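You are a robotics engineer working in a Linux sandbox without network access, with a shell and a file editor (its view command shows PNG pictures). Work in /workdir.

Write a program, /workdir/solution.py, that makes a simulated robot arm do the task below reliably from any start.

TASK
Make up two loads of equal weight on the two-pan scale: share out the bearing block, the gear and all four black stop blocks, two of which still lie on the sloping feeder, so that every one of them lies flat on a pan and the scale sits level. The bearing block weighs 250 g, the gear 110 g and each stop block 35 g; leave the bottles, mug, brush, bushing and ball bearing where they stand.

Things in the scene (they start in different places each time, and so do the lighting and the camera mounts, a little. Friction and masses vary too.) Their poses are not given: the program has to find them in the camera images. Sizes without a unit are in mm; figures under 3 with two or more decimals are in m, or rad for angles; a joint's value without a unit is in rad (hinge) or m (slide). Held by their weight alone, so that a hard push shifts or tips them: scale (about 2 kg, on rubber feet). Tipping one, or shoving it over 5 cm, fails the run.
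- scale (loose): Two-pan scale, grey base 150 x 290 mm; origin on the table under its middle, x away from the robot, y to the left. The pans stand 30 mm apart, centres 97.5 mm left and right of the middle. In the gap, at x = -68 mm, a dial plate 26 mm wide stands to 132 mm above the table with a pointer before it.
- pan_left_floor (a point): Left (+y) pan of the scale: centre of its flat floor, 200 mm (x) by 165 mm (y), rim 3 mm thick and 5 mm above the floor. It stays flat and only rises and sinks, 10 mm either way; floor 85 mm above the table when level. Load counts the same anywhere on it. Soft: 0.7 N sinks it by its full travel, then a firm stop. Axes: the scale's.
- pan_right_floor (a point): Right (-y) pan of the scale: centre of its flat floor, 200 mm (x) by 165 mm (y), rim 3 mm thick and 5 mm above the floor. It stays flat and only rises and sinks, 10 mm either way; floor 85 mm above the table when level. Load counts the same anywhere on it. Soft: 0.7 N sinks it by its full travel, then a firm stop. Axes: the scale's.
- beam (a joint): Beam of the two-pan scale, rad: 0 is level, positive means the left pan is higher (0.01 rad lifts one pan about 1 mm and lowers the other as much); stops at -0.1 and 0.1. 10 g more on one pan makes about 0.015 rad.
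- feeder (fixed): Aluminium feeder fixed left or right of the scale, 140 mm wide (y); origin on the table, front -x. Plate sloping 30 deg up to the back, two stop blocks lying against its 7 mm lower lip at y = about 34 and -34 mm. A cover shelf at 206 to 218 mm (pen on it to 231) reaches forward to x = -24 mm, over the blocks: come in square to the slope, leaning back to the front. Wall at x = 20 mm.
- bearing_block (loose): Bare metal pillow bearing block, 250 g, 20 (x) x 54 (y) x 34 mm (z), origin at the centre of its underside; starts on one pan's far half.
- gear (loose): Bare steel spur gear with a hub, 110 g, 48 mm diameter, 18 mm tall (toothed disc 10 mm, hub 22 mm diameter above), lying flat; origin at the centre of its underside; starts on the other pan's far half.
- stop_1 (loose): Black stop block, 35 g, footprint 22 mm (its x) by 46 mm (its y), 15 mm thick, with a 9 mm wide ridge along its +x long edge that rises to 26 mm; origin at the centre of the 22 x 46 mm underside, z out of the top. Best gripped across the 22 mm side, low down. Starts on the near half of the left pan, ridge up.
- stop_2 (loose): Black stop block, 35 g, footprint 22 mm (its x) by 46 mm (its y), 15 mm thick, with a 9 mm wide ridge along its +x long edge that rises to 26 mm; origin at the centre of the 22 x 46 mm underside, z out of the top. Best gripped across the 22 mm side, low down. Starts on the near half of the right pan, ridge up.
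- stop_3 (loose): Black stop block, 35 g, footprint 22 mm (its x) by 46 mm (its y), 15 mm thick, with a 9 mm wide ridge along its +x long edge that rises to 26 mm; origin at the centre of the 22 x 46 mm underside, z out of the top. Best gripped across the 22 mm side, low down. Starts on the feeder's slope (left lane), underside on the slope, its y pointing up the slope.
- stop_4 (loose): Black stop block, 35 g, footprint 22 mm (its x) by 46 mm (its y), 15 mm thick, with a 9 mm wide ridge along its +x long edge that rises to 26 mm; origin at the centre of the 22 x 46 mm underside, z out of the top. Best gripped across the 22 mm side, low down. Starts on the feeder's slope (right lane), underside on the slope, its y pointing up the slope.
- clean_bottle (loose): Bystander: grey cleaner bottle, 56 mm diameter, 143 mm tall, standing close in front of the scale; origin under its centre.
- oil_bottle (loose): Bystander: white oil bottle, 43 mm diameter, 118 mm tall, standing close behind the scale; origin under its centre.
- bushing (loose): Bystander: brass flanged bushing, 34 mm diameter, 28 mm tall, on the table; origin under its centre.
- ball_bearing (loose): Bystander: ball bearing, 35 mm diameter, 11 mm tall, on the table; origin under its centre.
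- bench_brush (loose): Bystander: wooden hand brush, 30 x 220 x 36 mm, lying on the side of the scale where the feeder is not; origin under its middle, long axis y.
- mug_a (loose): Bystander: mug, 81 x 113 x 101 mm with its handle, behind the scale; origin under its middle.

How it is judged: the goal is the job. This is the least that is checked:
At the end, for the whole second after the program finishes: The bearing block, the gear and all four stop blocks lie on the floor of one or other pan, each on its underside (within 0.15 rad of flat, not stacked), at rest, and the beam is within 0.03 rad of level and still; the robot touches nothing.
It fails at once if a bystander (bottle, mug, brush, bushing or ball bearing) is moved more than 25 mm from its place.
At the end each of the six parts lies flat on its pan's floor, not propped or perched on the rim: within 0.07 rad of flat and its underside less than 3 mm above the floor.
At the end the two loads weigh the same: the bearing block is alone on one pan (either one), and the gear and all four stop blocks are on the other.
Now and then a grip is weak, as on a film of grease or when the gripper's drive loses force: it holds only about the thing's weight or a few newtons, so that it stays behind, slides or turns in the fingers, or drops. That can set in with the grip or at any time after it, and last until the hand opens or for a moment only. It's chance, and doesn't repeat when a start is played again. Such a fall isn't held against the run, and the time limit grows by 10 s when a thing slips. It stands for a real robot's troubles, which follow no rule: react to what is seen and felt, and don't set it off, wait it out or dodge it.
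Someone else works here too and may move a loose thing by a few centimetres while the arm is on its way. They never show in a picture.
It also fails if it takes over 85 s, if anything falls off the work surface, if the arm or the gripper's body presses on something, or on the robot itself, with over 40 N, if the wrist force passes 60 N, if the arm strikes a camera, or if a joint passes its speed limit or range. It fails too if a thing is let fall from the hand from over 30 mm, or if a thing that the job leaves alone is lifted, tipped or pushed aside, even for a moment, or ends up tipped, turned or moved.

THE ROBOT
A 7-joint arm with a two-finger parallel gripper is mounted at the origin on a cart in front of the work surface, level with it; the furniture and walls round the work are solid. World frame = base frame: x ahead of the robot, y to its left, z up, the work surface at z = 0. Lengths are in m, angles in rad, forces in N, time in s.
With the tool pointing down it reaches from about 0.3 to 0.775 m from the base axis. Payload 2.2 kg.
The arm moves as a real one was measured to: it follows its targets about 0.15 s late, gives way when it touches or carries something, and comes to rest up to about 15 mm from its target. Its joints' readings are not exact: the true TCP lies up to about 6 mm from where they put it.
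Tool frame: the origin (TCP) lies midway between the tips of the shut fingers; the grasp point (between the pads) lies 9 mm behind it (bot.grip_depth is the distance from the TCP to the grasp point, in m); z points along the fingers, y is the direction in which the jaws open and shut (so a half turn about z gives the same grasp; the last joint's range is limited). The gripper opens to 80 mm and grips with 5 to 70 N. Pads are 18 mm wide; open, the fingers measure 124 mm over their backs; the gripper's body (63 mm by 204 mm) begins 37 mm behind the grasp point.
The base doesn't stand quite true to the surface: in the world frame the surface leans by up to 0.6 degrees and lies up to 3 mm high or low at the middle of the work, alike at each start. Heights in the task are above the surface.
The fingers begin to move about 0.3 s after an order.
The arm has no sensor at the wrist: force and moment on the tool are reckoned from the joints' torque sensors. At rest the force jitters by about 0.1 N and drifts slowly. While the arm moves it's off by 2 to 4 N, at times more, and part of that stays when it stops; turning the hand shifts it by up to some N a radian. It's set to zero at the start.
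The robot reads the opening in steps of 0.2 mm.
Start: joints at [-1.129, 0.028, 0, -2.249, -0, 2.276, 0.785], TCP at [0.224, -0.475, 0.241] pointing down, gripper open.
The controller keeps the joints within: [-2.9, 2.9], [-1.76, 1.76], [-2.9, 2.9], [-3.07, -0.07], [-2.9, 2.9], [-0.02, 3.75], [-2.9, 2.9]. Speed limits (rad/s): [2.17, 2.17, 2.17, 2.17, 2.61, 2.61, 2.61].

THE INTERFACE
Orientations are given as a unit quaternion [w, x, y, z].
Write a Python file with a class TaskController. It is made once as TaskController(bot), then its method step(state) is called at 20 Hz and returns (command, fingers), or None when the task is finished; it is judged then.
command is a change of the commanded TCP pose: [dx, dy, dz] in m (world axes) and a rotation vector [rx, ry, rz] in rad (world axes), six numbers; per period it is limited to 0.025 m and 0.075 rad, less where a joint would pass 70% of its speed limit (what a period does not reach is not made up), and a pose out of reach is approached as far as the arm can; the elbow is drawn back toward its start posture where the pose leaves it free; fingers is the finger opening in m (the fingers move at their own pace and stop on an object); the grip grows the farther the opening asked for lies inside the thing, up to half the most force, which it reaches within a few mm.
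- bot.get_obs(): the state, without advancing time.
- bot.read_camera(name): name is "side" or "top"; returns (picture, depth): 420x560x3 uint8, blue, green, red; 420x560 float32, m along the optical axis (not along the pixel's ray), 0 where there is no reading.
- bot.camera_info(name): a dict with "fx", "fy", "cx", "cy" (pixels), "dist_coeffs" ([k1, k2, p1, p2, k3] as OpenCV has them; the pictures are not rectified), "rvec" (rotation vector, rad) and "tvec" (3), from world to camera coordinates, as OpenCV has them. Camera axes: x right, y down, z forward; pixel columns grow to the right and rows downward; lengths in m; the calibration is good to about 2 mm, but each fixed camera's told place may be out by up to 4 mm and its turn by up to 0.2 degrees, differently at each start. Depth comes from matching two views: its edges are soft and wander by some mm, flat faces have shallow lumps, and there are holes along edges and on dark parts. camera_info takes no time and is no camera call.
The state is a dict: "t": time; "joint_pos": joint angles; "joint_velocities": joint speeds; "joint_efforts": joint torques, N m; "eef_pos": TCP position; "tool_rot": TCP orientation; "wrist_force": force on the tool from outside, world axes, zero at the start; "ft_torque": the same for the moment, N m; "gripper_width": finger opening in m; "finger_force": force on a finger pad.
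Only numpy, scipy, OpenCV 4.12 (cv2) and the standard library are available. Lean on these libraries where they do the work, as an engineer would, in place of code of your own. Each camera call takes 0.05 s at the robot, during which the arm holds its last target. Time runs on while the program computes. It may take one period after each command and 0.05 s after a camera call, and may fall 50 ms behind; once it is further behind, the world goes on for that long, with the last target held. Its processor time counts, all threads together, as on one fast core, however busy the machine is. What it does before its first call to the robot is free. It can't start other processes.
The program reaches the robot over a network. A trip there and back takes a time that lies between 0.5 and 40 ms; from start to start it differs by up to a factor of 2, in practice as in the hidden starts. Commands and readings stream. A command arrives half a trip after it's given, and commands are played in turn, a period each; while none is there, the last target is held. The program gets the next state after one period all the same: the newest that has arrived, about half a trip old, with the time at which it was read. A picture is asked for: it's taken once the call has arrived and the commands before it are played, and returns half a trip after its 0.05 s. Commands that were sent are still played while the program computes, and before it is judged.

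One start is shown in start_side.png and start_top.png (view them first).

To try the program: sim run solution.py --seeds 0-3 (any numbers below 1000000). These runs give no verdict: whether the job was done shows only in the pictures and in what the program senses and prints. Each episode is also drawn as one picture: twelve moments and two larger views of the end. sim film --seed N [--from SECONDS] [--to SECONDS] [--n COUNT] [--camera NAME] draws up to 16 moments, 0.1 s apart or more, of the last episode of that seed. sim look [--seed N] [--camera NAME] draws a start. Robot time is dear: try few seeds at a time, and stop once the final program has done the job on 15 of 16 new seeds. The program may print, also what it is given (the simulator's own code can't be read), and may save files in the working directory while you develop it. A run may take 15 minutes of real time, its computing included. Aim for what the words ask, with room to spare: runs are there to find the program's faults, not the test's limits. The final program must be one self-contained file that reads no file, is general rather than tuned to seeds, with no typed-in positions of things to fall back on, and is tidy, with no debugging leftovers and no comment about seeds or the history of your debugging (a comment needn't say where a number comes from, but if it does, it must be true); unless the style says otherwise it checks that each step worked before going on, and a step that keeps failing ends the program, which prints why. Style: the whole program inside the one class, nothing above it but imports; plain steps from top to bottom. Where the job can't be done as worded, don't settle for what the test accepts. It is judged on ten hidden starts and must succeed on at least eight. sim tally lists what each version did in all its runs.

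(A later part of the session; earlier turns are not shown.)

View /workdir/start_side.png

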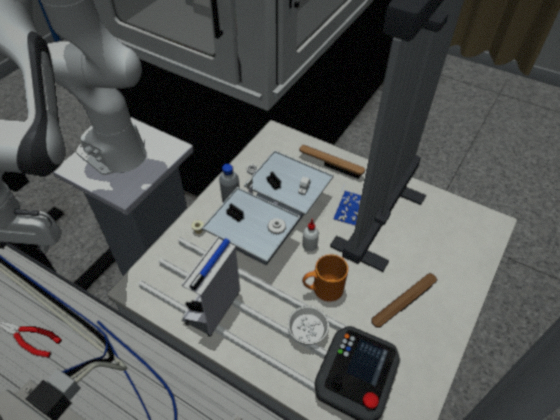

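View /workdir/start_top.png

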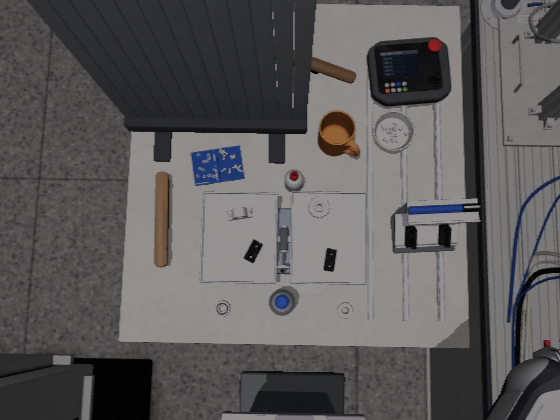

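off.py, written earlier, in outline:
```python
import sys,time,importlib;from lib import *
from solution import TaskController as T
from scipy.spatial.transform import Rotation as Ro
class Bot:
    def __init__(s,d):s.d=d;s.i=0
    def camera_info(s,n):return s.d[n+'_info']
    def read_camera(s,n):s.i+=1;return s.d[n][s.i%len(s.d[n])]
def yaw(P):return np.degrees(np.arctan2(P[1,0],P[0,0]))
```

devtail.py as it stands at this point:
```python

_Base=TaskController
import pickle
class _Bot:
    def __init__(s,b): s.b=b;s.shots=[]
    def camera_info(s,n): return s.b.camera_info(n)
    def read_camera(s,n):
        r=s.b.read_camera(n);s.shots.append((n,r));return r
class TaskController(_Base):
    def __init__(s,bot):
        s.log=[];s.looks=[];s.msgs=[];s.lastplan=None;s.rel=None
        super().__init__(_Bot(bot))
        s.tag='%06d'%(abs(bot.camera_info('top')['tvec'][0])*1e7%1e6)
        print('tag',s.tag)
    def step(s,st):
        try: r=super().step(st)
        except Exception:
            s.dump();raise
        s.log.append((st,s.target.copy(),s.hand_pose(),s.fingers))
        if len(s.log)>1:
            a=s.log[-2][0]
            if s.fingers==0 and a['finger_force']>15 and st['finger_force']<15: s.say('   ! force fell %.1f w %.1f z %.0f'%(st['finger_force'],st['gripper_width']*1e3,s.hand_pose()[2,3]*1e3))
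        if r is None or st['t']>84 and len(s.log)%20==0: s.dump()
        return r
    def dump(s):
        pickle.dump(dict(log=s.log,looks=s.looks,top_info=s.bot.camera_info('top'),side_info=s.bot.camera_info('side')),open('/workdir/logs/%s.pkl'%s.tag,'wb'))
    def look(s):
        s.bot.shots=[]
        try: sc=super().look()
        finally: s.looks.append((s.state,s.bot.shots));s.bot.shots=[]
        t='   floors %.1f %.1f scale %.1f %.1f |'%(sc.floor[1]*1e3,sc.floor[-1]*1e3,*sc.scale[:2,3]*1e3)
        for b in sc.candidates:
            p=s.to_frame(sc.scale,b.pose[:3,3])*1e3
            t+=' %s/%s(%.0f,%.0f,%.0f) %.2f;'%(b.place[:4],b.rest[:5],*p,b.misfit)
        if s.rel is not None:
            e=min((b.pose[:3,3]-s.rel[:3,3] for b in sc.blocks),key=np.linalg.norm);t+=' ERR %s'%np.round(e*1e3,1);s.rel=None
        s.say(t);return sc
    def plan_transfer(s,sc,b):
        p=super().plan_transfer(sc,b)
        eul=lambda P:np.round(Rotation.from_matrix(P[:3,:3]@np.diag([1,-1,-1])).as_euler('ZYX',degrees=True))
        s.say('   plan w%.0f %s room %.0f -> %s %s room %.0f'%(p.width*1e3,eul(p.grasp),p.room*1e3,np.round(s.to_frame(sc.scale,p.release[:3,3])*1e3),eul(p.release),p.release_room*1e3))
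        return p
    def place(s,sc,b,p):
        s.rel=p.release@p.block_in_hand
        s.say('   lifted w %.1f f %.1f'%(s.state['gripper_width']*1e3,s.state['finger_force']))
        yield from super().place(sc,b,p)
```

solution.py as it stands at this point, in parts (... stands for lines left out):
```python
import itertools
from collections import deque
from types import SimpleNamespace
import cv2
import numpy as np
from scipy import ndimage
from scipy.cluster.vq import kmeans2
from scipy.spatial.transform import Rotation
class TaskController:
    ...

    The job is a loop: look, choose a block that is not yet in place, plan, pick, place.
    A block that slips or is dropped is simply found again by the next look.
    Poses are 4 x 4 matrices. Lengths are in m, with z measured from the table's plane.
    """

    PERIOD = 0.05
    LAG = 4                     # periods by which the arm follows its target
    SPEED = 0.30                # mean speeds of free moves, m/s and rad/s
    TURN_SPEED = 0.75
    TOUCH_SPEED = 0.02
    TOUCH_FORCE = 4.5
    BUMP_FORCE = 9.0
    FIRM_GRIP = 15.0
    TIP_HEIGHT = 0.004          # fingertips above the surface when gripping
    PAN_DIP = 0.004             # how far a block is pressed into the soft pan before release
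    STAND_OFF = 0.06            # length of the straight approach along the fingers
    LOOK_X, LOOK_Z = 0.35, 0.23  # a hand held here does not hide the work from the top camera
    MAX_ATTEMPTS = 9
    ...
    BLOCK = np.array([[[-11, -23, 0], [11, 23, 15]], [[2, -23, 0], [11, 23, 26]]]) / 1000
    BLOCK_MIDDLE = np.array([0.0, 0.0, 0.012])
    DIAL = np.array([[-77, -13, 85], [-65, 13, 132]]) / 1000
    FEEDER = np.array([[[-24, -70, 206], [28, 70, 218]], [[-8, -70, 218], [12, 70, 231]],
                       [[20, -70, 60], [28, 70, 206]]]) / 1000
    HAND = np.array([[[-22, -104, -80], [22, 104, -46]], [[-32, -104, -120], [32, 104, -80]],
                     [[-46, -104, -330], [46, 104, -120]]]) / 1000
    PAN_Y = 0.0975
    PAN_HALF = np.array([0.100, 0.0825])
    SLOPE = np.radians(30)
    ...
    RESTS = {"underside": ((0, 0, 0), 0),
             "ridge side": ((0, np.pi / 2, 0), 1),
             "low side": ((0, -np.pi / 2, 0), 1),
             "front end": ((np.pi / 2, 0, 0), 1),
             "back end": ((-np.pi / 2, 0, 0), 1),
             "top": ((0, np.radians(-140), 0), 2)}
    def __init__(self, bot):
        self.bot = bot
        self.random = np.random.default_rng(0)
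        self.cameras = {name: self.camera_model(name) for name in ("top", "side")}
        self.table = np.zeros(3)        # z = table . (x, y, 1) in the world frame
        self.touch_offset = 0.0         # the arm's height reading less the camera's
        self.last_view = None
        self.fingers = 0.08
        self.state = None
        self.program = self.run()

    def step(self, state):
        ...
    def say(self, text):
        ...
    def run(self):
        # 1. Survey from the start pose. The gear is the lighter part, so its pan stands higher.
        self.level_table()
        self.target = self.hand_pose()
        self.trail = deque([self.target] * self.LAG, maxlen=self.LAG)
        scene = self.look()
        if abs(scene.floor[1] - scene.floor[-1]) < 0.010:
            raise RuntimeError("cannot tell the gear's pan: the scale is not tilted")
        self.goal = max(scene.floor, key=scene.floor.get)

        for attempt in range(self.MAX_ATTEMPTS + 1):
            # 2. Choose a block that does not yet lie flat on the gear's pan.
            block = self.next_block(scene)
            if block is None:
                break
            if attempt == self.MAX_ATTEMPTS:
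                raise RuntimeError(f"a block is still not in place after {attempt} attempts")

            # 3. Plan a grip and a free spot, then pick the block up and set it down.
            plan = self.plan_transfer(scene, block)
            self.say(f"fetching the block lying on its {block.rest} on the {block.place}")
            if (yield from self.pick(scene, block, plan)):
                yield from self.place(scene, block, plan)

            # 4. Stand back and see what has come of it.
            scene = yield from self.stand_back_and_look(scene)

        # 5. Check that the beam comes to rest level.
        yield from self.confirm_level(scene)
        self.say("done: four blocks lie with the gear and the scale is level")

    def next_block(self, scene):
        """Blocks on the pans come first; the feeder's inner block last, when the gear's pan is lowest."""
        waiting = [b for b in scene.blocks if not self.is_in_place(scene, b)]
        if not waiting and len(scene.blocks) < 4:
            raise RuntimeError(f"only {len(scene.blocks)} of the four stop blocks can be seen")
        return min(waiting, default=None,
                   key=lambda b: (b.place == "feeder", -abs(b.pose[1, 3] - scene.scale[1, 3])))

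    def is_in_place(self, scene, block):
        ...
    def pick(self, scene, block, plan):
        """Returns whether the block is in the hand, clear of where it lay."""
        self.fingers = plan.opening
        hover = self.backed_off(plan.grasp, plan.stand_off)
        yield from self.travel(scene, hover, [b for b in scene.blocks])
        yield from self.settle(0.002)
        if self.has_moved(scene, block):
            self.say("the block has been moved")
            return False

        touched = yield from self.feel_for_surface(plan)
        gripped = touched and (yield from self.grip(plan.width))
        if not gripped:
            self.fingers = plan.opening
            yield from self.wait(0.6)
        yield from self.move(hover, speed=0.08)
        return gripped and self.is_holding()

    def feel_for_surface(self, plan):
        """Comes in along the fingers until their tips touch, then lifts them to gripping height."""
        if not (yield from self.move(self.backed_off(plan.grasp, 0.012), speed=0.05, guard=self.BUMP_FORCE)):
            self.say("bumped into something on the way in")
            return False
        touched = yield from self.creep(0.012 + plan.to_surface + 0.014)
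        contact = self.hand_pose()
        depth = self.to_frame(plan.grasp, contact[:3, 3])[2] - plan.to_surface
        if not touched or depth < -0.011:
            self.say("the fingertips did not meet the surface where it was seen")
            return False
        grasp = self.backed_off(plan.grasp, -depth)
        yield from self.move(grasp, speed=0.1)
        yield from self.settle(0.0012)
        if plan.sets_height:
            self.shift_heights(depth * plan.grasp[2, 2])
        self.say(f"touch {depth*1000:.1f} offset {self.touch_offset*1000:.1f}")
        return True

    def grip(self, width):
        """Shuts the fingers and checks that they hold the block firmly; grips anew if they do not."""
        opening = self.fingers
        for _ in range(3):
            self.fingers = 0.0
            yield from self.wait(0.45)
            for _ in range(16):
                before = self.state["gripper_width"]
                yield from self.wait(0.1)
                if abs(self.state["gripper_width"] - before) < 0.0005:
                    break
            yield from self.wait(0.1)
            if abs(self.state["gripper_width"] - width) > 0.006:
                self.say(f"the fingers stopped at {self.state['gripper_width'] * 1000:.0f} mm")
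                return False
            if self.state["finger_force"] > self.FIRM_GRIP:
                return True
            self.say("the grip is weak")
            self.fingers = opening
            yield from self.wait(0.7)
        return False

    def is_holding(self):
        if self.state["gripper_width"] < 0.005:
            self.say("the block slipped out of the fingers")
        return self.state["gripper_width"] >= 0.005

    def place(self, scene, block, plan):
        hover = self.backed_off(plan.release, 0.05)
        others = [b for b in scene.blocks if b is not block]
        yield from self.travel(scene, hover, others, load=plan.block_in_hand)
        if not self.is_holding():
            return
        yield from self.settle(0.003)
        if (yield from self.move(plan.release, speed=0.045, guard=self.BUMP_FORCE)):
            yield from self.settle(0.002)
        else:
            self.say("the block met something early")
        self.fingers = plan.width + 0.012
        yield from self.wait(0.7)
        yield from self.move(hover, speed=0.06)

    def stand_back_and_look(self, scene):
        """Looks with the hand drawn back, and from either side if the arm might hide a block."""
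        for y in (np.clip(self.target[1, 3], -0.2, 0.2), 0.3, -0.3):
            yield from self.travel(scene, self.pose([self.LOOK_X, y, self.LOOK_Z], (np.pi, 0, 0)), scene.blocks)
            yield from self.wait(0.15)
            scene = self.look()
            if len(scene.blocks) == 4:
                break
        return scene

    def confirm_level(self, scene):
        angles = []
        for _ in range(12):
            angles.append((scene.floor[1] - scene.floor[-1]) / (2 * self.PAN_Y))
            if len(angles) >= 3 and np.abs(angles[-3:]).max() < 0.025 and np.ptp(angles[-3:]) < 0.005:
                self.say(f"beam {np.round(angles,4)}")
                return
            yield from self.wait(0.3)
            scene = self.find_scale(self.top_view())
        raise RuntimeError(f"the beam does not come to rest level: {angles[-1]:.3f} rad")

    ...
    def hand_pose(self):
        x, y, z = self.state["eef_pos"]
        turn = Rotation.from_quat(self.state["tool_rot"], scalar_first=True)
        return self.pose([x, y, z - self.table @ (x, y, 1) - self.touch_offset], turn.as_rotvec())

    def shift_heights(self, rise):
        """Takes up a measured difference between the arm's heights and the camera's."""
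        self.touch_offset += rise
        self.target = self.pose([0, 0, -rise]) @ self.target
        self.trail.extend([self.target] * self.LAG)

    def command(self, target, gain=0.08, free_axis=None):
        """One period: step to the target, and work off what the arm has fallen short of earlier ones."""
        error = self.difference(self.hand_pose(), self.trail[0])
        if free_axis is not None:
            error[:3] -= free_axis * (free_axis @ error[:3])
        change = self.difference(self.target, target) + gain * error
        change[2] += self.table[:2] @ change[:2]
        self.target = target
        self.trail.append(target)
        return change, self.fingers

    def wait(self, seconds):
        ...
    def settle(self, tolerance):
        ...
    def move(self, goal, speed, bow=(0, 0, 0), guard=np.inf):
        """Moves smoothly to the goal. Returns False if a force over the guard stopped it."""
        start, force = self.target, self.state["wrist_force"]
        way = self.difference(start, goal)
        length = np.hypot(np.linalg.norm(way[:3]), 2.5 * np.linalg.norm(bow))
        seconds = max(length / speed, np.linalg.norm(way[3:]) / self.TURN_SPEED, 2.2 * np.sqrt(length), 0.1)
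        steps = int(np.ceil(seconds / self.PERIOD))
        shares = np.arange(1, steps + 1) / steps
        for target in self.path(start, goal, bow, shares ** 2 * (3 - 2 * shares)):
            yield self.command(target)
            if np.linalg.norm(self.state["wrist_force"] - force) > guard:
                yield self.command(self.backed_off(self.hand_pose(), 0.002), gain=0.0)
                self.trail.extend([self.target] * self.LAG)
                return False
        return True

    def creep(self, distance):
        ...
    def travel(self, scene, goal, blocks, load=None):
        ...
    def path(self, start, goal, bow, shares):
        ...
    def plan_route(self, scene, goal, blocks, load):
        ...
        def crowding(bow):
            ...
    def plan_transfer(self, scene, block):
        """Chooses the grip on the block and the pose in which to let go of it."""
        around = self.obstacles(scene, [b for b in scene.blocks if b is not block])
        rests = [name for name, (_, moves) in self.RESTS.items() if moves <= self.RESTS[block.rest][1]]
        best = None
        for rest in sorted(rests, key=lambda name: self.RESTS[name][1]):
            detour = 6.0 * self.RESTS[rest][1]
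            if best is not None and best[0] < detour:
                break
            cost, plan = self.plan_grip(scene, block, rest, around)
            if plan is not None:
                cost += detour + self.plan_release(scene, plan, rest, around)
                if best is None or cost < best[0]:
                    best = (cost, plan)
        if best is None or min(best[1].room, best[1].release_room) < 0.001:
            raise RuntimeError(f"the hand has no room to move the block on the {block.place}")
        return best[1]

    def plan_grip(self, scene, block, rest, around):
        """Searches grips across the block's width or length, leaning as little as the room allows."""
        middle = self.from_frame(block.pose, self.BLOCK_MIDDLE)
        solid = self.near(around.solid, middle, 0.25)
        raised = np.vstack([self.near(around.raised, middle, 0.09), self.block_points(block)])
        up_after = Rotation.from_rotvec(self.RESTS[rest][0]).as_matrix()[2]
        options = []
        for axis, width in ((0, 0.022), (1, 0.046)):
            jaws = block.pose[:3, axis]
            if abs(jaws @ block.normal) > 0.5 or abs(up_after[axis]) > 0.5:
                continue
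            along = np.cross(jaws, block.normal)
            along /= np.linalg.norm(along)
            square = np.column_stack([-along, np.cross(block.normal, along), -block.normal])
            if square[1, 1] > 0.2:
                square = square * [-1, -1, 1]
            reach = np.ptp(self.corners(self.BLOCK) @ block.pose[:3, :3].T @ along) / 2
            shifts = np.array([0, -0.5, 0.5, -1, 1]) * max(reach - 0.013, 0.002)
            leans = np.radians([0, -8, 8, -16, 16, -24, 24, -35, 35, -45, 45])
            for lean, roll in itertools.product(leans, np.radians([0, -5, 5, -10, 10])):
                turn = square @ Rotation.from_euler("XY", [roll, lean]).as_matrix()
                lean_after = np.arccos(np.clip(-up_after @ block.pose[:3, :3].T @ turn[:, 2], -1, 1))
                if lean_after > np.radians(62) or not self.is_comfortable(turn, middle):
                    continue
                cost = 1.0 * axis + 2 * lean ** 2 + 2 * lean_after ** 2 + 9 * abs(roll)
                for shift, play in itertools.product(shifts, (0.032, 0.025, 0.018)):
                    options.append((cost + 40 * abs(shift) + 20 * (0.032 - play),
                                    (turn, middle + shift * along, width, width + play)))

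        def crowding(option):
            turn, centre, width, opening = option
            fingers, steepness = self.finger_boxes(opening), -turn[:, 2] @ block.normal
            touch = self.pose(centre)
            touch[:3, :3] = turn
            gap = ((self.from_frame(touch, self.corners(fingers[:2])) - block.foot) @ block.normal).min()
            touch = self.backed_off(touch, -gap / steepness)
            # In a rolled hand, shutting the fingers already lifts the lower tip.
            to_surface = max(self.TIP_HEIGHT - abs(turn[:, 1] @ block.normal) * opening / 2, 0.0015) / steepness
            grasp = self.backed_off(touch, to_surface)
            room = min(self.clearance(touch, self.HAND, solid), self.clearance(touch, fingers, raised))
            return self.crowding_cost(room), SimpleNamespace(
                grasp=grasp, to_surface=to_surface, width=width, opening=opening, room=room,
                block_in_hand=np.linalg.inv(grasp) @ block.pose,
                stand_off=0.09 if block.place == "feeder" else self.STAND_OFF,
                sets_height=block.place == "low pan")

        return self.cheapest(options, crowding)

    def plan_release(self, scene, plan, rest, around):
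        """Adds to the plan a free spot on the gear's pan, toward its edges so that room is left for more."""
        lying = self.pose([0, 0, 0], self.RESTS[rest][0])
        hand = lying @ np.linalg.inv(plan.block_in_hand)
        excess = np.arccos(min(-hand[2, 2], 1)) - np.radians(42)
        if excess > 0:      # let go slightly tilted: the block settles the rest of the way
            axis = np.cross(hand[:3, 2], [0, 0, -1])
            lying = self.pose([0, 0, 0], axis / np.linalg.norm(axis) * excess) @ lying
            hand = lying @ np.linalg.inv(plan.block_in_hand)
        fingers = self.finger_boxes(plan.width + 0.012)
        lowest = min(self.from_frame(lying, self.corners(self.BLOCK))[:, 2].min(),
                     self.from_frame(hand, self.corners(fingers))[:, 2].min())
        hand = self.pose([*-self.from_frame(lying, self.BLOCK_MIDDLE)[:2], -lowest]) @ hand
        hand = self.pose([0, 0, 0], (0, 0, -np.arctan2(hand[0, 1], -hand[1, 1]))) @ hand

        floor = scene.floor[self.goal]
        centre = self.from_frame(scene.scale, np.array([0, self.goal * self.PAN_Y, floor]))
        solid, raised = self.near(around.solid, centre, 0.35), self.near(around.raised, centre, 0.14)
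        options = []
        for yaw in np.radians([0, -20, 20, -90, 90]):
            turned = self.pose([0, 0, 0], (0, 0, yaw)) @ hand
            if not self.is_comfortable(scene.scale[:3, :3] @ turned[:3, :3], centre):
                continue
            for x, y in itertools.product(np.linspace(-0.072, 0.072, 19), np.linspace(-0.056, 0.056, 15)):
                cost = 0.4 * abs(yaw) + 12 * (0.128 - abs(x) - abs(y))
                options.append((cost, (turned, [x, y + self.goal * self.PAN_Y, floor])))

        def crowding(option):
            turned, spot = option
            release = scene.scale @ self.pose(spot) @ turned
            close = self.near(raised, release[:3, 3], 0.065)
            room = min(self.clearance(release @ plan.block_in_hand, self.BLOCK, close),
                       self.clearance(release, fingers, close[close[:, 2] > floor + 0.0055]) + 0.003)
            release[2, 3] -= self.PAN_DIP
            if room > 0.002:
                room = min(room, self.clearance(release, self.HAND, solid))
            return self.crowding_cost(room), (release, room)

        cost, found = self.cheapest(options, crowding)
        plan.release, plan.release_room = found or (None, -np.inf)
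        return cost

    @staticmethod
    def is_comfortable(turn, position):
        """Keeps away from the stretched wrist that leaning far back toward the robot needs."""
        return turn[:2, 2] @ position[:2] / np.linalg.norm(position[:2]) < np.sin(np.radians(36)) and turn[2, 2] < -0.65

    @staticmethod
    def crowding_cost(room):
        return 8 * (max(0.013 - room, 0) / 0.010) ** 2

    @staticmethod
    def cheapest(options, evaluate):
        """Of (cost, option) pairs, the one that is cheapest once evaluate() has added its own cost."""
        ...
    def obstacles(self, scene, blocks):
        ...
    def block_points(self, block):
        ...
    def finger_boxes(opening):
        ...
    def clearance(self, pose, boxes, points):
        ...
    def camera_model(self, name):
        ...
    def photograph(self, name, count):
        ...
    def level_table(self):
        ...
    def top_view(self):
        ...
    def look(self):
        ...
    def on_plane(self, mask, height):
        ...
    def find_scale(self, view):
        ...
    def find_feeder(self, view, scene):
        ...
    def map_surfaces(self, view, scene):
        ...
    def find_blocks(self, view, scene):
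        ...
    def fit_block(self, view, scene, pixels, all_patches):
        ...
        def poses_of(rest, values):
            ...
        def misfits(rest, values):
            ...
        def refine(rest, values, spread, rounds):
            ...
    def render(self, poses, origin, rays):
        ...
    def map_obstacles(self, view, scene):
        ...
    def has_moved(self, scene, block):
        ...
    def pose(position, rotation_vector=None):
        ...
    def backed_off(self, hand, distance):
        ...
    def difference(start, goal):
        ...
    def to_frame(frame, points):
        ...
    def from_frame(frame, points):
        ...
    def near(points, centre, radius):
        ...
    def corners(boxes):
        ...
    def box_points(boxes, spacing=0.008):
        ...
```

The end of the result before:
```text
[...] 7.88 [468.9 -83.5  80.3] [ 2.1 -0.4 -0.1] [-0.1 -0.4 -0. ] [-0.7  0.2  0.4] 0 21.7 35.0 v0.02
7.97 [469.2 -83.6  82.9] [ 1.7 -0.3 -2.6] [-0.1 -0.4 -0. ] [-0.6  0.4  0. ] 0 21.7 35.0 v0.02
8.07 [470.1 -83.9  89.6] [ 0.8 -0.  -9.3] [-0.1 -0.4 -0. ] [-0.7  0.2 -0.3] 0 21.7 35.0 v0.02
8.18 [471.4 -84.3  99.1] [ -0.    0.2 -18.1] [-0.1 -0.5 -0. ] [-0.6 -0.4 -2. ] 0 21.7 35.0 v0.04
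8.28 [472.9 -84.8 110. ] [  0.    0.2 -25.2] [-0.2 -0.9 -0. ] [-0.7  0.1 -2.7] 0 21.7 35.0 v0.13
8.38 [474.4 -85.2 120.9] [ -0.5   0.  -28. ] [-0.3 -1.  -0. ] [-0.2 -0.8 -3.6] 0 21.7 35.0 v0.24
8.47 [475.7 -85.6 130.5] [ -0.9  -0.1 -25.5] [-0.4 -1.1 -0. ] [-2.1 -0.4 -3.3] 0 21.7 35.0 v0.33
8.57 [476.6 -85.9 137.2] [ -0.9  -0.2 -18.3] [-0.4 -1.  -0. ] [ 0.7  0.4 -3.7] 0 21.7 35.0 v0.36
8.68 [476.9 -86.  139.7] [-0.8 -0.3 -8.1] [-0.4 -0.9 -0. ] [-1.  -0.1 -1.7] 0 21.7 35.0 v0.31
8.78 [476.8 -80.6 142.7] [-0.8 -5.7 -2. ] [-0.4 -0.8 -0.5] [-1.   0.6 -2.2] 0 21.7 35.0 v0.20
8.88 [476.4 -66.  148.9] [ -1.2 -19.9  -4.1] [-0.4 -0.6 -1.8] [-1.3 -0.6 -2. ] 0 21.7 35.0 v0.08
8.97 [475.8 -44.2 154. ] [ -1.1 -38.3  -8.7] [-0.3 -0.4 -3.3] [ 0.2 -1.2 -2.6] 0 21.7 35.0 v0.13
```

```bash
cd /workdir; cat > ed.py <<'E'
s=open('solution.py').read()
def rep(a,b):
    global s
    assert s.count(a)==1,(a,s.count(a)); s=s.replace(a,b)
def between(a,b,new):
    global s
    i=s.index(a);j=s.index(b,i);s=s[:i]+new+s[j:]
def save(): open('solution.py','w').write(s)
E
python3 - <<'E'
from ed import *
rep("    LAG = 4                     # periods by which the arm follows its target\n","    LAG = 4                     # periods by which the arm follows its target, give or take\n    STICTION = 0.003            # extra order that the arm needs before it reverses\n")
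rep("SPEED = 0.30 ","SPEED = 0.25 ")
rep("TURN_SPEED = 0.75","TURN_SPEED = 0.7")
rep("self.touch_offset = 0.0         # the arm's height reading less the camera's","self.offset = np.zeros(3)       # a place as the arm reads it, less the same place as the camera sees it")
rep("self.trail = deque([self.target] * self.LAG, maxlen=self.LAG)","self.trail = deque([self.target] * 2 * self.LAG, maxlen=2 * self.LAG)")
rep('''            if (yield from self.pick(scene, block, plan)):
                yield from self.place(scene, block, plan)

            # 4. Stand back and see what has come of it.
            scene = yield from self.stand_back_and_look(scene)
''','''            picked = yield from self.pick(scene, block, plan)
            placed = picked and (yield from self.place(scene, block, plan))

            # 4. Stand back and see what has come of it.
            scene = yield from self.stand_back_and_look(scene)
            if placed:
                self.learn_from_placing(scene, plan)
''')
rep('''        yield from self.move(grasp, speed=0.1)
        yield from self.settle(0.0012)
        if plan.sets_height:
            self.shift_heights(depth * plan.grasp[2, 2])
        self.say(f"touch {depth*1000:.1f} offset {self.touch_offset*1000:.1f}")
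''','''        change, fingers = self.command(grasp, gain=0.0)
        change[:3] -= self.STICTION * grasp[:3, 2]
        yield change, fingers
        self.trail.extend([grasp] * self.trail.maxlen)
        yield from self.settle(0.0012)
        if plan.sets_height:
            self.adjust_offset([0, 0, depth * plan.grasp[2, 2]])
        self.say(f"touch {depth*1000:.1f} offset {np.round(self.offset*1000,1)}")
''')
rep('''        opening = self.fingers
        for _ in range(3):''','''        for _ in range(3):''')
rep("            self.fingers = opening\n","            self.fingers = width + 0.010\n")
rep('''            self.fingers = plan.opening
            yield from self.wait(0.6)
''','''            self.fingers = max(plan.opening - 0.008, self.state["gripper_width"])
            yield from self.wait(0.6)
''')
rep('''    def place(self, scene, block, plan):
''','''    def place(self, scene, block, plan):
        """Returns whether the block was still in the hand when it was set down."""
''')
rep('''        if not self.is_holding():
            return
''','''        if not self.is_holding():
            return False
''')
rep('''        self.fingers = plan.width + 0.012
        yield from self.wait(0.7)
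        yield from self.move(hover, speed=0.06)
''','''        held = self.is_holding()
        self.fingers = plan.width + 0.012
        yield from self.wait(0.7)
        yield from self.move(hover, speed=0.06)
        return held

    def learn_from_placing(self, scene, plan):
        """The jaws centre a block, so where it is seen to lie shows the arm's offset in their direction."""
        expected = self.from_frame(plan.release @ plan.block_in_hand, self.BLOCK_MIDDLE)
        jaws = plan.release[:3, 1] * [1, 1, 0]
        for block in scene.blocks:
            miss = self.from_frame(block.pose, self.BLOCK_MIDDLE) - expected
            if plan.stays_flat and block.rest == "underside" and np.linalg.norm(miss[:2]) < 0.012:
                self.adjust_offset(-0.7 * jaws * (jaws @ miss))
''')
rep("                sets_height=block.place == \"low pan\")","                sets_height=block.place == \"low pan\", stays_flat=block.rest == rest == \"underside\")")
rep("            yield from self.wait(0.15)\n","            yield from self.wait(0.25)\n")
rep("np.abs(angles[-3:]).max() < 0.025","np.abs(angles[-3:]).max() < 0.03")
between("        return self.pose([x, y, z - self.table","        if free_axis is not None",'''        return self.pose([x, y, z - self.table @ (x, y, 1)] - self.offset, turn.as_rotvec())

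    def adjust_offset(self, change):
        """Takes up a measured difference between the arm's readings and the camera's, without moving."""
        self.offset += change
        self.target = self.pose(np.negative(change)) @ self.target
        self.trail.extend([self.target] * self.trail.maxlen)

    def command(self, target, gain=0.06, free_axis=None):
        """One period: step to the target, and work off how far the arm has strayed from the recent ones."""
        hand = self.hand_pose()
        errors = [self.difference(hand, earlier) for earlier in list(self.trail)[:-2]]
        error = min(errors, key=lambda e: np.linalg.norm(e * [1, 1, 1, 0.1, 0.1, 0.1]))
''')
rep("2.2 * np.sqrt(length)","2.5 * np.sqrt(length)")
rep("self.trail.extend([self.target] * self.LAG)","self.trail.extend([self.target] * self.trail.maxlen)")
rep("self.clearance(release, fingers, close[close[:, 2] > floor + 0.0055]) + 0.003)","self.clearance(release, fingers, close) + 0.005)")
rep("[b for b in scene.blocks])","scene.blocks)")
save()
E
cat > pack.py <<'E'
from off import *
import copy
rng=np.random.default_rng(1);res=[]
for n in range(8):
    d=load(n);c=T(Bot(d));c.state=d['st'];c.level_table();s0=c.look();c.goal=max(s0.floor,key=s0.floor.get)
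    for k in range(6):
        s=copy.copy(s0);s.blocks=[copy.copy(b) for b in s0.blocks]
        for b in s.blocks:
            if b.place!='feeder':
                sg=np.sign(c.to_frame(s.scale,b.pose[:3,3])[1]);z=b.pose[2,3]
                b.pose=s.scale@c.pose([rng.uniform(-.06,-.028),sg*rng.uniform(.06,.135),z],(0,0,np.pi/2+rng.uniform(-.4,.4)));b.foot=b.pose[:3,3].copy()
        r=[]
        for j in range(3):
            b=c.next_block(s);t=time.process_time()
            try:p=c.plan_transfer(s,b)
            except RuntimeError as e: print(e);r+=[0,0,0]*(3-j);break
            r+=[p.room*1e3,p.release_room*1e3,time.process_time()-t]
            b.pose=p.release@p.block_in_hand;b.pose[2,3]=s.floor[c.goal];b.place='high pan'
        res.append(r)
np.set_printoptions(precision=2)
print(np.percentile(res,[0,5,20,50,100],axis=0))
E
export OMP_NUM_THREADS=1 OPENBLAS_NUM_THREADS=1; python3 pack.py
```

```text
the hand has no room to move the block on the feeder
[[ 9.   10.79  0.01 11.66  9.04  0.01  0.    0.    0.  ]
 [10.43 11.06  0.02 11.66 10.78  0.01  5.68  6.7   0.04]
 [11.57 11.5   0.03 11.87 11.5   0.02  5.76  7.7   0.07]
 [12.76 12.82  0.06 12.43 11.5   0.05 11.8  10.86  0.11]
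 [16.   15.5   0.15 14.17 15.67  0.13 13.88 12.92  0.27]]
```

```bash
cd /workdir; cat > dbg.py <<'E'
from off import *
for n in (0,6,7):
    d=load(n);c=T(Bot(d));c.state=d['st'];c.level_table();s=c.look();c.goal=max(s.floor,key=s.floor.get)
    fb=sorted([b for b in s.blocks if b.place=='feeder'],key=lambda b:abs(b.pose[1,3]-s.scale[1,3]));b=fb[0]
    ar=c.obstacles(s,[o for o in s.blocks if o.place!='feeder'])
    cost,p=c.plan_grip(s,b,'underside',ar)
    touch=c.backed_off(p.grasp,-p.to_surface)
    D=np.array([c.clearance(touch,c.HAND,q[None]) for q in ar.solid]);i=np.argsort(D)[:4]
    print(n,eul(p.grasp),p.room,c.to_frame(s.scale,b.pose[:3,3])*1e3,D[i]*1e3,c.to_frame(s.scale,ar.solid[i])*1e3,c.to_frame(touch,ar.solid[i])*1e3)
E
python3 dbg.py
```

```text
0 [ -6.  -22.   -7.7] 0.00568375366681053 [ 42.6 239.5  56.1] [5.7 6.6 7.5 7.8] [[ 56.4 336.1 206. ]
 [ 54.9 324.5 206. ]
 [ 53.4 312.9 206. ]
 [-20.  180.   99.1]] [[  51.7  -79.5 -145.7]
 [  52.6  -68.1 -143.8]
 [  53.5  -56.6 -141.9]
 [ -27.5   76.3  -40.5]]
6 [  2.5 -29.9   6.9] 0.005757550693816977 [  55.2 -259.9   56.3] [ 5.8  7.1 11.  11.6] [[   4.  -180.    99.7]
 [  12.  -180.    99.7]
 [  20.  -180.    99.7]
 [  -4.  -180.    99.7]] [[-26.7 -88.5 -42.7]
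 [-19.8 -87.3 -38.9]
 [-12.9 -86.2 -35. ]
 [-33.6 -89.7 -46.6]]
7 [  4.4 -22.   -0.3] 0.010927054000013349 [ 14.  253.8  54.8] [10.9 11.  12.  12.1] [[-12.  180.   79.8]
 [-20.  180.   79.8]
 [ 19.6 210.9 206. ]
 [ 18.1 222.5 206. ]] [[ -22.2   69.8  -35.1]
 [ -29.6   68.7  -38. ]
 [  58.    44.  -139. ]
 [  58.1   32.3 -139. ]]
```

```bash
cd /workdir; python3 - <<'E'
from ed import *
rep("Adds to the plan a free spot on the gear's pan, toward its edges so that room is left for more.","Adds to the plan a free spot on the gear's pan that leaves room for more blocks. Returns its cost.")
between('''        options = []
        for yaw in np.radians([0, -20''','''    @staticmethod
    def is_comfortable''','''        spots = []
        for x, y in itertools.product(np.linspace(-0.072, 0.072, 21), np.linspace(-0.054, 0.054, 16)):
            on_pan = scene.scale @ self.pose([x, y + self.goal * self.PAN_Y, floor])
            close = self.near(raised, on_pan[:3, 3], 0.055)
            for yaw, turned in headings:
                release = on_pan @ turned
                room = self.clearance(release @ plan.block_in_hand, self.BLOCK, close)
                if room > 0.002:
                    room = min(room, self.clearance(release, fingers, close) + 0.004)
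                if room > 0.002:
                    release[2, 3] -= self.PAN_DIP
                    spots.append((x, y, yaw, room, release))

        # A spot costs more the more of the other roomy spots it would spoil.
        roomy = np.array([spot[:3] for spot in spots if spot[3] > 0.010]).reshape(-1, 3)
        reach = np.where(np.abs(roomy[:, 2:]) < np.pi / 4, [0.033, 0.037], [0.037, 0.033])
        more_to_come = sum(not self.is_in_place(scene, b) for b in scene.blocks) > 1
        options = []
        for x, y, yaw, room, release in spots:
            size = np.array([0.023, 0.011] if abs(yaw) < np.pi / 4 else [0.011, 0.023])
            spoiled = (np.abs(roomy[:, :2] - [x, y]) < reach + size).all(axis=1).sum() / max(len(roomy), 1)
            options.append((0.4 * abs(yaw) + 3 * spoiled * more_to_come + self.crowding_cost(room - 0.002), (release, room)))

        def crowding(option):
            release, room = option
            hand_room = self.clearance(release, self.HAND, solid)
            return self.crowding_cost(hand_room), (release, min(room, hand_room))

        cost, found = self.cheapest(options, crowding)
        plan.release, plan.release_room = found or (None, -np.inf)
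        return cost

''')
rep('''        spots = []
''','''        headings = [(yaw, self.pose([0, 0, 0], (0, 0, yaw)) @ hand) for yaw in np.radians([0, -25, 25, -90, 90])]
        headings = [(yaw, turned) for yaw, turned in headings if self.is_comfortable(turned[:3, :3], centre)]
        spots = []
''')
save()
E
export OMP_NUM_THREADS=1 OPENBLAS_NUM_THREADS=1; python3 pack.py
```

```text
[[ 9.   10.26  0.05 11.66  7.68  0.05  1.9   5.5   0.05]
 [10.43 11.34  0.06 11.66 10.16  0.05  5.68  6.03  0.05]
 [11.57 11.7   0.06 11.87 11.7   0.05  5.76  7.68  0.05]
 [12.76 14.05  0.08 12.43 14.12  0.05 11.8  11.71  0.06]
 [16.   17.91  0.19 14.17 18.8   0.07 13.88 16.86  0.21]]
```

```bash
cd /workdir; python3 - <<'E'
from ed import *
rep("self.plan_release(scene, plan, rest, around)\n","self.plan_release(scene, block, plan, rest, around)\n")
rep("def plan_release(self, scene, plan, rest, around):","def plan_release(self, scene, block, plan, rest, around):")
rep("        # A spot costs more the more of the other roomy spots it would spoil.\n","        # A spot costs more if it spoils other roomy spots, or is in the hand's way at the feeder.\n")
rep("        more_to_come = sum(not self.is_in_place(scene, b) for b in scene.blocks) > 1\n",'''        to_come = [b for b in scene.blocks if b is not block and not self.is_in_place(scene, b)]
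        square_grip = self.pose([0, 0, self.TIP_HEIGHT], np.pi * np.sqrt([0.5, 0.5, 0]))
        later_grips = [b.pose @ square_grip for b in to_come if b.place == "feeder"]
''')
rep('''            options.append((0.4 * abs(yaw) + 3 * spoiled * more_to_come + self.crowding_cost(room - 0.002), (release, room)))
''','''            cost = 0.4 * abs(yaw) + 3 * spoiled * bool(to_come) + self.crowding_cost(room - 0.002)
            options.append((cost, (release, room)))
''')
rep('''            return self.crowding_cost(hand_room), (release, min(room, hand_room))
''','''            in_the_way = any(self.clearance(grip, self.HAND, release[None, :3, 3]) < 0.012 for grip in later_grips)
            return self.crowding_cost(hand_room) + 2 * in_the_way, (release, min(room, hand_room))
''')
save()
E
export OMP_NUM_THREADS=1 OPENBLAS_NUM_THREADS=1; python3 pack.py
python3 - <<'E'
s=open('/workdir/devtail.py').read()
s=s.replace("        yield from super().place(sc,b,p)","        return (yield from super().place(sc,b,p))")
s=s.replace("        if r is None or","""        F=np.linalg.norm(st['wrist_force']-s.log[max(len(s.log)-10,0)][0]['wrist_force'])
        if (s.fingers>0 and s.log[max(len(s.log)-12,0)][3]>0 and st['finger_force']>1 or F>7) and not s.touching and st['t']>s.quiet: s.quiet=st['t']+1;s.say('   ! CONTACT F %.1f ff %.1f at %s'%(F,st['finger_force'],np.round(s.hand_pose()[:3,3]*1e3)))
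        if r is None or""")
s=s.replace("s.rel=None\n        super","s.rel=None;s.touching=False;s.quiet=0\n        super")
s+='''    def creep(s,d):
        s.touching=True
        r=yield from super().creep(d)
        s.touching=False;s.quiet=s.state['t']+1.2
        return r
'''
open('/workdir/devtail.py','w').write(s)
E
cat solution.py devtail.py > dev.py; sim run dev.py --seeds 4-11 | grep -v -e fetching -e ' top [0-9]* [0-9]* 0$' -e ' side [0-9]* [1-9][0-9]* 0$'
```

```text
[[ 9.   10.26  0.05 11.66  7.68  0.05  5.68  5.5   0.05]
 [10.43 11.34  0.06 11.66 10.16  0.05  5.68  6.03  0.05]
 [11.57 11.7   0.06 11.87 11.7   0.05  5.76  7.68  0.05]
 [12.76 14.05  0.08 12.43 14.12  0.05 11.8  11.71  0.06]
 [16.   17.91  0.19 14.17 18.8   0.07 13.88 16.86  0.21]]
seed 4: ran (57.72 s, 0.62 s of it while the program computed)
  peaks (forces smoothed over 0.04 s; joint_speed as a share of its limit): {'wrist_N': 9.67, 'joint_speed': 0.72}
  printed:
    tag 249606
      0.0 s     floors 94.9 74.3 scale 536.3 28.0 | feed/under(11,-281,54) 0.24; feed/under(13,-346,55) 0.23; high/under(-39,94,95) 0.10; low /under(-30,-93,74) 0.15;
      0.0 s     plan w22 [-25.   0.   0.] room 16 -> [ 14. 137.  95.] [-4.  0.  0.] room 15
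      7.4 s  touch -5.2 offset [0.  0.  5.2]
      9.1 s     lifted w 21.9 f 34.7
     16.4 s     floors 95.2 74.1 scale 536.6 27.9 | high/under(19,138,95) 0.08; feed/under(12,-281,56) 0.24; feed/under(11,-346,54) 0.20; high/under(-40,94,95) 0.12; ERR [4.9 0.1 4.3]
     16.4 s     plan w22 [ -1. -30.   4.] room 12 -> [-50. 144.  96.] [-94.   0.   5.] room 13
     24.6 s  touch 4.0 offset [-0.  -0.3  5.2]
     26.7 s     lifted w 21.6 f 34.7
     36.4 s     floors 91.1 78.5 scale 537.1 28.3 | high/under(17,137,91) 0.11; feed/under(15,-281,56) 0.26; high/under(-40,94,91) 0.11; high/under(-56,135,91) 0.18; ERR [-5.2 -8.7 -0.1]
     36.4 s     plan w22 [ -0. -30.   3.] room 12 -> [ 5. 59. 92.] [-4.  0.  5.] room 15
     40.0 s  side 0 0 0
     44.3 s  touch 1.7 offset [ 3.1 -0.6  5.2]
     45.2 s     ! force fell 4.7 w 21.9 z 63
     45.3 s  the grip is weak
     47.9 s     lifted w 21.7 f 34.4
     54.7 s     floors 86.4 83.5 scale 537.3 28.2 | high/under(17,137,86) 0.10; high/under(-4,58,86) 0.16; high/under(-39,94,86) 0.12; high/under(-55,135,86) 0.19; ERR [-4.4  0.7 -0.7]
     56.1 s  beam [0.0148 0.0152 0.015 ]
     56.1 s  done: four blocks lie with the gear and the scale is level
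seed 5: ran (53.73 s, 0.57 s of it while the program computed)
  peaks (forces smoothed over 0.04 s; joint_speed as a share of its limit): {'wrist_N': 10.54, 'joint_speed': 0.72}
  printed:
    tag 243970
      0.0 s     floors 93.7 74.1 scale 561.6 24.5 | high/under(-30,122,94) 0.15; feed/under(-18,-277,55) 0.20; feed/under(-20,-348,56) 0.15; low /under(-58,-97,74) 0.12;
      0.0 s     plan w22 [-19.   8.   0.] room 13 -> [64. 51. 95.] [-28.   8.   0.] room 9
      7.5 s  touch -1.4 offset [0.  0.  1.3]
      9.2 s     lifted w 21.7 f 35.0
     16.0 s     floors 93.1 74.5 scale 562.1 24.6 | high/under(65,49,93) 0.12; high/under(-32,123,93) 0.15; feed/under(-18,-277,55) 0.20; feed/under(-21,-349,56) 0.15; ERR [ 1.1 -1.8  3.5]
     16.0 s     plan w22 [ -6. -30.  -0.] room 12 -> [-0. 58. 93.] [-3.  0.  0.] room 17
     23.4 s  touch 2.3 offset [0.4 0.7 1.3]
     25.4 s     lifted w 21.7 f 35.0
     32.6 s     floors 88.3 79.7 scale 561.4 24.4 | high/under(67,50,88) 0.12; high/under(2,60,88) 0.12; high/under(-30,123,88) 0.12; feed/under(-18,-278,54) 0.19; ERR [ 0.8  1.7 -0.8]
     32.6 s     plan w22 [ -0. -30.   7.] room 15 -> [-64.  72.  92.] [-93.   0.  10.] room 12
     35.9 s  side 0 0 0
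     39.9 s  touch 1.5 offset [ 0.3 -0.5  1.3]
     42.0 s     lifted w 22.0 f 33.7
     47.1 s     ! CONTACT F 2.5 ff 1.1 at [505. 100.  93.]
     50.7 s     floors 83.7 84.5 scale 562.0 24.3 | high/under(66,49,84) 0.11; high/under(2,59,84) 0.15; high/under(-31,123,84) 0.13; high/under(-67,66,84) 0.15; ERR [-1.6 -5.7 -0.6]
     52.0 s  beam [-0.0042 -0.003  -0.0035]
     52.0 s  done: four blocks lie with the gear and the scale is level
seed 6: ran (52.98 s, 0.68 s of it while the program computed)
  peaks (forces smoothed over 0.04 s; joint_speed as a share of its limit): {'wrist_N': 11.13, 'joint_speed': 0.71}
  printed:
    tag 050967
      0.0 s     floors 75.1 94.3 scale 549.8 8.8 | feed/under(55,-261,56) 0.18; feed/under(55,-333,57) 0.19; low /under(-35,71,75) 0.09; high/under(-49,-105,94) 0.10;
      0.0 s     plan w22 [1. 0. 0.] room 12 -> [ -0. -58.  94.] [-2.  0.  0.] room 19
      8.1 s  touch 0.7 offset [ 0.   0.  -0.7]
      9.8 s     lifted w 21.9 f 34.8
     15.3 s     floors 74.9 94.4 scale 549.9 8.4 | feed/under(54,-261,55) 0.21; feed/under(55,-333,56) 0.20; high/under(4,-57,94) 0.09; high/under(-49,-104,94) 0.13; ERR [4.1 0.1 4.1]
     15.3 s     plan w22 [ -1. -30.  -1.] room 12 -> [-65. -51.  94.] [88.  0.  0.] room 11
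     21.8 s  touch 2.5 offset [-0.  -0.2 -0.7]
     24.0 s     lifted w 21.7 f 35.0
     33.4 s     floors 79.3 90.1 scale 549.8 8.7 | feed/under(56,-261,54) 0.18; high/under(4,-58,90) 0.09; high/under(-48,-105,90) 0.12; high/under(-68,-49,90) 0.11; ERR [-2.9  2.7 -0.3]
     33.4 s     plan w22 [  2. -30.   7.] room 9 -> [  24. -134.   94.] [-27.   0.  10.] room 18
     36.7 s  side 0 0 0
     41.0 s  touch -0.1 offset [ 2.1 -0.3 -0.7]
     43.1 s     lifted w 21.9 f 34.2
     50.1 s     floors 84.2 85.3 scale 549.5 8.7 | high/under(17,-129,85) 0.09; high/under(5,-57,85) 0.13; high/under(-48,-104,85) 0.11; high/under(-67,-49,85) 0.10; ERR [ 1.9  0.7 -0.8]
     51.4 s  beam [-0.0057 -0.0058 -0.0052]
     51.4 s  done: four blocks lie with the gear and the scale is level
seed 7: ran (54.38 s, 0.59 s of it while the program computed)
  peaks (forces smoothed over 0.04 s; joint_speed as a share of its limit): {'wrist_N': 11.16, 'joint_speed': 0.7}
  printed:
    tag 018856
      0.0 s     floors 74.9 94.2 scale 554.8 27.4 | feed/under(14,253,55) 0.25; feed/under(5,319,55) 0.29; low /under(-31,106,75) 0.14; high/under(-52,-131,94) 0.10;
      0.0 s     plan w22 [0. 0. 0.] room 13 -> [ 53. -58.  94.] [-3.  0.  0.] room 18
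      8.0 s  touch 0.5 offset [ 0.   0.  -0.5]
      9.7 s     lifted w 21.7 f 34.9
     16.0 s     floors 74.8 94.3 scale 555.4 27.3 | high/under(60,-55,94) 0.09; feed/under(14,253,56) 0.26; feed/under(5,318,55) 0.25; high/under(-53,-131,94) 0.10; ERR [3.2 2.4 4.1]
     16.0 s     plan w22 [  8. -30.  -2.] room 12 -> [-58. -80.  94.] [-93.   0.   0.] room 16
     23.1 s  touch 0.6 offset [-0.1 -1.8 -0.5]
     25.1 s     lifted w 21.9 f 34.3
     35.0 s     floors 79.3 90.0 scale 555.0 27.6 | high/under(60,-55,90) 0.09; feed/under(14,254,56) 0.25; high/under(-53,-131,90) 0.09; high/under(-57,-82,90) 0.10; ERR [ 0.1 -2.  -0.3]
     35.0 s     plan w22 [  1. -30.  -4.] room 12 -> [  3. -87.  91.] [-3.  0. -5.] room 16
     41.6 s  touch 0.5 offset [-0.3 -1.8 -0.5]
     43.8 s     lifted w 22.5 f 33.2
     51.4 s     floors 84.3 85.5 scale 555.0 27.6 | high/under(60,-55,86) 0.09; high/under(-8,-86,86) 0.10; high/under(-51,-132,86) 0.11; high/under(-56,-82,86) 0.12; ERR [-1.6  0.4 -0.5]
     52.7 s  beam [-0.0063 -0.0062 -0.0049]
     52.7 s  done: four blocks lie with the gear and the scale is level
seed 8: ran (53.15 s, 0.53 s of it while the program computed)
  peaks (forces smoothed over 0.04 s; joint_speed as a share of its limit): {'wrist_N': 11.61, 'joint_speed': 0.71}
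  printed:
    tag 230458
      0.0 s     floors 75.0 94.2 scale 536.5 29.1 | feed/under(27,-287,54) 0.21; feed/under(21,-357,53) 0.18; high/under(-53,-124,94) 0.15; low /under(-47,104,75) 0.13;
      0.0 s     plan w22 [10.  8.  0.] room 16 -> [ 62. -65.  96.] [4. 8. 0.] room 19
      8.3 s  touch 4.4 offset [ 0.   0.  -4.4]
     10.1 s     lifted w 21.7 f 35.0
     16.9 s     floors 74.6 94.4 scale 536.7 29.1 | high/under(60,-63,94) 0.11; feed/under(28,-286,53) 0.23; feed/under(19,-357,52) 0.19; high/under(-54,-124,94) 0.17; ERR [2.2 2.5 4.2]
     16.9 s     plan w22 [  5. -30.  -3.] room 12 -> [-58. -65.  94.] [-86.   0.   0.] room 16
     23.7 s  touch -2.1 offset [ 0.1 -1.7 -4.4]
     25.7 s     lifted w 22.2 f 33.5
     34.2 s     floors 78.8 90.5 scale 536.8 29.3 | high/under(59,-62,90) 0.11; feed/under(29,-287,53) 0.20; high/under(-54,-124,90) 0.15; high/under(-59,-76,90) 0.18; ERR [ -0.5 -10.2   0.1]
     34.2 s     plan w22 [  3. -30.   8.] room 12 -> [  3. -93.  95.] [ 4.  0. 10.] room 15
     37.4 s  side 0 0 0
     41.0 s  touch -2.7 offset [ 1.  -1.6 -4.4]
     43.0 s     lifted w 21.7 f 34.3
     50.2 s     floors 83.9 85.9 scale 537.3 29.8 | high/under(58,-62,86) 0.16; high/under(-8,-94,86) 0.15; high/under(-54,-125,86) 0.14; high/under(-59,-77,86) 0.20; ERR [-0.3  0.6 -0.6]
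     51.5 s  beam [-0.01   -0.0113 -0.0097]
     51.5 s  done: four blocks lie with the gear and the scale is level
seed 9: ran (37.18 s, 0.68 s of it while the program computed)
  peaks (forces smoothed over 0.04 s; joint_speed as a share of its limit): {'wrist_N': 10.99, 'joint_speed': 0.7}
  printed:
    tag 263096
      0.0 s     floors 74.5 94.6 scale 573.6 10.0 | feed/under(-12,-328,55) 0.20; feed/under(-13,-259,55) 0.19; high/under(-42,-100,95) 0.12; low /under(-44,126,75) 0.16;
      0.0 s     plan w22 [ 3. 16.  0.] room 13 -> [  6. -58.  97.] [ 3. 16. -0.] room 14
      7.9 s  touch -2.4 offset [0.  0.  2.3]
      9.6 s     lifted w 21.7 f 34.8
     16.6 s     floors 74.6 94.8 scale 573.3 10.3 | high/under(8,-54,95) 0.06; feed/under(-12,-330,55) 0.22; feed/under(-14,-259,54) 0.17; high/under(-42,-100,95) 0.11; ERR [0.9 4.6 4.3]
     16.6 s     plan w22 [  6. -30.  -1.] room 12 -> [ -65. -144.   95.] [-86.   0.   0.] room 11
     23.4 s  touch -2.2 offset [ 0.2 -3.1  2.3]
     24.2 s  the grip is weak
     26.8 s     lifted w 21.6 f 35.0
     35.1 s     floors 78.6 90.9 scale 572.8 10.3 | high/under(9,-54,91) 0.08; feed/under(-10,-259,54) 0.19; high/under(-41,-100,91) 0.21; high/under(-58,-145,91) 0.09; ERR [5.5 0.1 0. ]
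    Stopped: the hand has no room to move the block on the feeder
seed 10: ran (54.01 s, 0.49 s of it while the program computed)
  peaks (forces smoothed over 0.04 s; joint_speed as a share of its limit): {'wrist_N': 10.63, 'joint_speed': 0.69}
  printed:
    tag 113796
      0.0 s     floors 74.6 93.9 scale 538.9 18.0 | feed/under(14,261,54) 0.21; feed/under(7,329,54) 0.22; low /under(-52,91,75) 0.08; high/under(-57,-132,94) 0.09;
      0.0 s     plan w22 [1. 8. 0.] room 13 -> [  23. -137.   95.] [-5.  8.  0.] room 14
      7.8 s  touch -1.8 offset [0.  0.  1.7]
      9.5 s     lifted w 21.7 f 35.0
     15.5 s     floors 74.5 93.9 scale 538.9 18.3 | feed/under(16,261,56) 0.22; feed/under(9,329,56) 0.24; high/under(16,-131,94) 0.12; high/under(-58,-132,94) 0.08; ERR [2.3 6.2 4. ]
     15.5 s     plan w22 [  0. -30.   1.] room 13 -> [ -0. -58.  94.] [-5.  0.  0.] room 16
     22.9 s  touch -0.3 offset [-0.4 -4.4  1.7]
     24.9 s     lifted w 21.9 f 34.7
     32.5 s     floors 79.0 90.0 scale 538.9 17.8 | feed/under(14,261,55) 0.21; high/under(16,-131,90) 0.09; high/under(-4,-58,90) 0.16; high/under(-57,-132,90) 0.09; ERR [-4.  -0.3  0.1]
     32.5 s     plan w22 [ -2. -30.  -3.] room 11 -> [-58. -90.  91.] [-95.   0.  -5.] room 12
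     39.4 s  touch -0.5 offset [-0.3 -4.   1.7]
     41.5 s     lifted w 22.6 f 33.9
     51.1 s     floors 84.0 85.2 scale 539.5 18.1 | high/under(16,-132,85) 0.07; high/under(-5,-58,85) 0.10; high/under(-59,-132,85) 0.09; high/under(-61,-81,85) 0.15; ERR [-2.4 -1.4 -0.8]
     52.4 s  beam [-0.0062 -0.0058 -0.0049]
     52.4 s  done: four blocks lie with the gear and the scale is level
seed 11: stopped at 84.90 s: the program stopped with an error, or used up its computing time (84.9 s, 1.67 s of it while the program computed)
  peaks (forces smoothed over 0.04 s; joint_speed as a share of its limit): {'wrist_N': 6.28, 'joint_speed': 0.37}
  printed:
    Traceback (most recent call last):
      File "/workdir/dev.py", line 826, in step
        if r is None or st['t']>84 and len(s.log)%20==0: s.dump()
                                                         ~~~~~~^^
      File "/workdir/dev.py", line 829, in dump
        pickle.dump(dict(log=s.log,looks=s.looks,top_info=s.bot.camera_info('top'),side_info=s.bot.camera_info('side')),open('/workdir/logs/%s.pkl'%s.tag,'wb'))
        ~~~~~~~~~~~^^^^^^^^^^^^^^^^^^^^^^^^^^^^^^^^^^^^^^^^^^^^^^^^^^^^^^^^^^^^^^^^^^^^^^^^^^^^^^^^^^^^^^^^^^^^^^^^^^^^^^^^^^^^^^^^^^^^^^^^^^^^^^^^^^^^^^^^^^^^^
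    OSError: [Errno 27] File too large
    tag 134088
      0.1 s     floors 75.1 93.5 scale 520.2 14.5 | feed/under(43,-263,55) 0.17; feed/under(45,-328,55) 0.25; low /under(-35,121,75) 0.16; high/under(-49,-128,94) 0.13;
      0.1 s     plan w22 [-8.  8.  0.] room 12 -> [  14. -143.   95.] [-97.   8.   0.] room 13
      8.3 s  touch 3.0 offset [ 0.   0.  -2.9]
     10.1 s     lifted w 21.9 f 34.7
     19.6 s     floors 74.8 93.7 scale 520.4 14.4 | feed/under(43,-263,55) 0.17; feed/under(45,-328,55) 0.21; high/under(6,-157,94) 0.23; high/under(-49,-129,94) 0.12; ERR [-10.1 -12.    4.2]
     19.6 s     plan w46 [ -6. -16.   0.] room 15 -> [   9. -130.   96.] [ -7. -16.   0.] room 14
     25.1 s  the fingertips did not meet the surface where it was seen
     28.0 s     floors 74.8 93.9 scale 520.5 14.5 | feed/under(43,-263,55) 0.17; feed/under(45,-328,54) 0.22; high/under(6,-158,94) 0.20; high/under(-50,-128,94) 0.14;
     28.0 s     plan w46 [ -6. -16.   0.] room 15 -> [   9. -130.   97.] [ -7. -16.   0.] room 14
     33.5 s  the fingertips did not meet the surface where it was seen
     36.4 s     floors 74.7 93.9 scale 520.9 14.6 | feed/under(43,-264,55) 0.17; feed/under(47,-327,55) 0.22; high/under(6,-156,94) 0.20; high/under(-50,-128,94) 0.14;
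     36.4 s     plan w46 [ -6. -16.   0.] room 15 -> [   9. -130.   97.] [ -7. -16.  -0.] room 14
     42.0 s  the fingertips did not meet the surface where it was seen
     44.9 s     floors 74.9 93.9 scale 520.3 14.4 | feed/under(43,-264,56) 0.17; feed/under(46,-329,56) 0.20; high/under(6,-156,94) 0.23; high/under(-49,-128,94) 0.13;
     44.9 s     plan w46 [ -6. -16.  -0.] room 15 -> [   9. -130.   97.] [ -7. -16.   0.] room 14
     50.4 s  the fingertips did not meet the surface where it was seen
     53.3 s     floors 74.9 93.8 scale 520.5 14.5 | feed/under(43,-264,56) 0.16; feed/under(46,-329,56) 0.25; high/under(6,-156,94) 0.20; high/under(-50,-128,94) 0.13;
     53.3 s     plan w22 [84.  0.  0.] room 9 -> [  10. -142.   94.] [-32.   0.   0.] room 13
     59.6 s  the fingertips did not meet the surface where it was seen
     63.6 s     floors 74.8 93.9 scale 521.0 14.5 | feed/under(40,-264,55) 0.20; feed/under(43,-329,55) 0.21; high/under(4,-157,94) 0.22; high/under(-51,-128,94) 0.13;
     63.6 s     plan w46 [ -7. -16.   0.] room 12 -> [   2. -130.   97.] [ -7. -16.   0.] room 14
     69.2 s  the fingertips did not meet the surface where it was seen
     72.1 s     floors 74.8 93.9 scale 520.6 14.5 | feed/under(44,-263,55) 0.21; feed/under(48,-329,54) 0.21; high/under(7,-156,94) 0.23; high/under(-49,-129,94) 0.13;
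     72.1 s     plan w46 [ -6. -16.   0.] room 15 -> [   9. -130.   97.] [ -7. -16.   0.] room 14
     77.6 s  the fingertips did not meet the surface where it was seen
     80.5 s     floors 74.9 93.8 scale 520.5 14.7 | feed/under(43,-264,56) 0.17; feed/under(46,-328,56) 0.25; high/under(6,-155,94) 0.25; high/under(-50,-128,94) 0.12;
     80.5 s     plan w46 [ -4. -16.  -0.] room 11 -> [  -0. -130.   97.] [ -7. -16.  -0.] room 13
seed 4 drawn, picture: /workdir/pics/film_21_4.png
seed 5 drawn, picture: /workdir/pics/film_21_5.png
seed 6 drawn, picture: /workdir/pics/film_21_6.png
seed 7 drawn, picture: /workdir/pics/film_21_7.png
seed 8 drawn, picture: /workdir/pics/film_21_8.png
seed 9 drawn, picture: /workdir/pics/film_21_9.png
seed 10 drawn, picture: /workdir/pics/film_21_10.png
seed 11 drawn, picture: /workdir/pics/film_21_11.png
8 run
```

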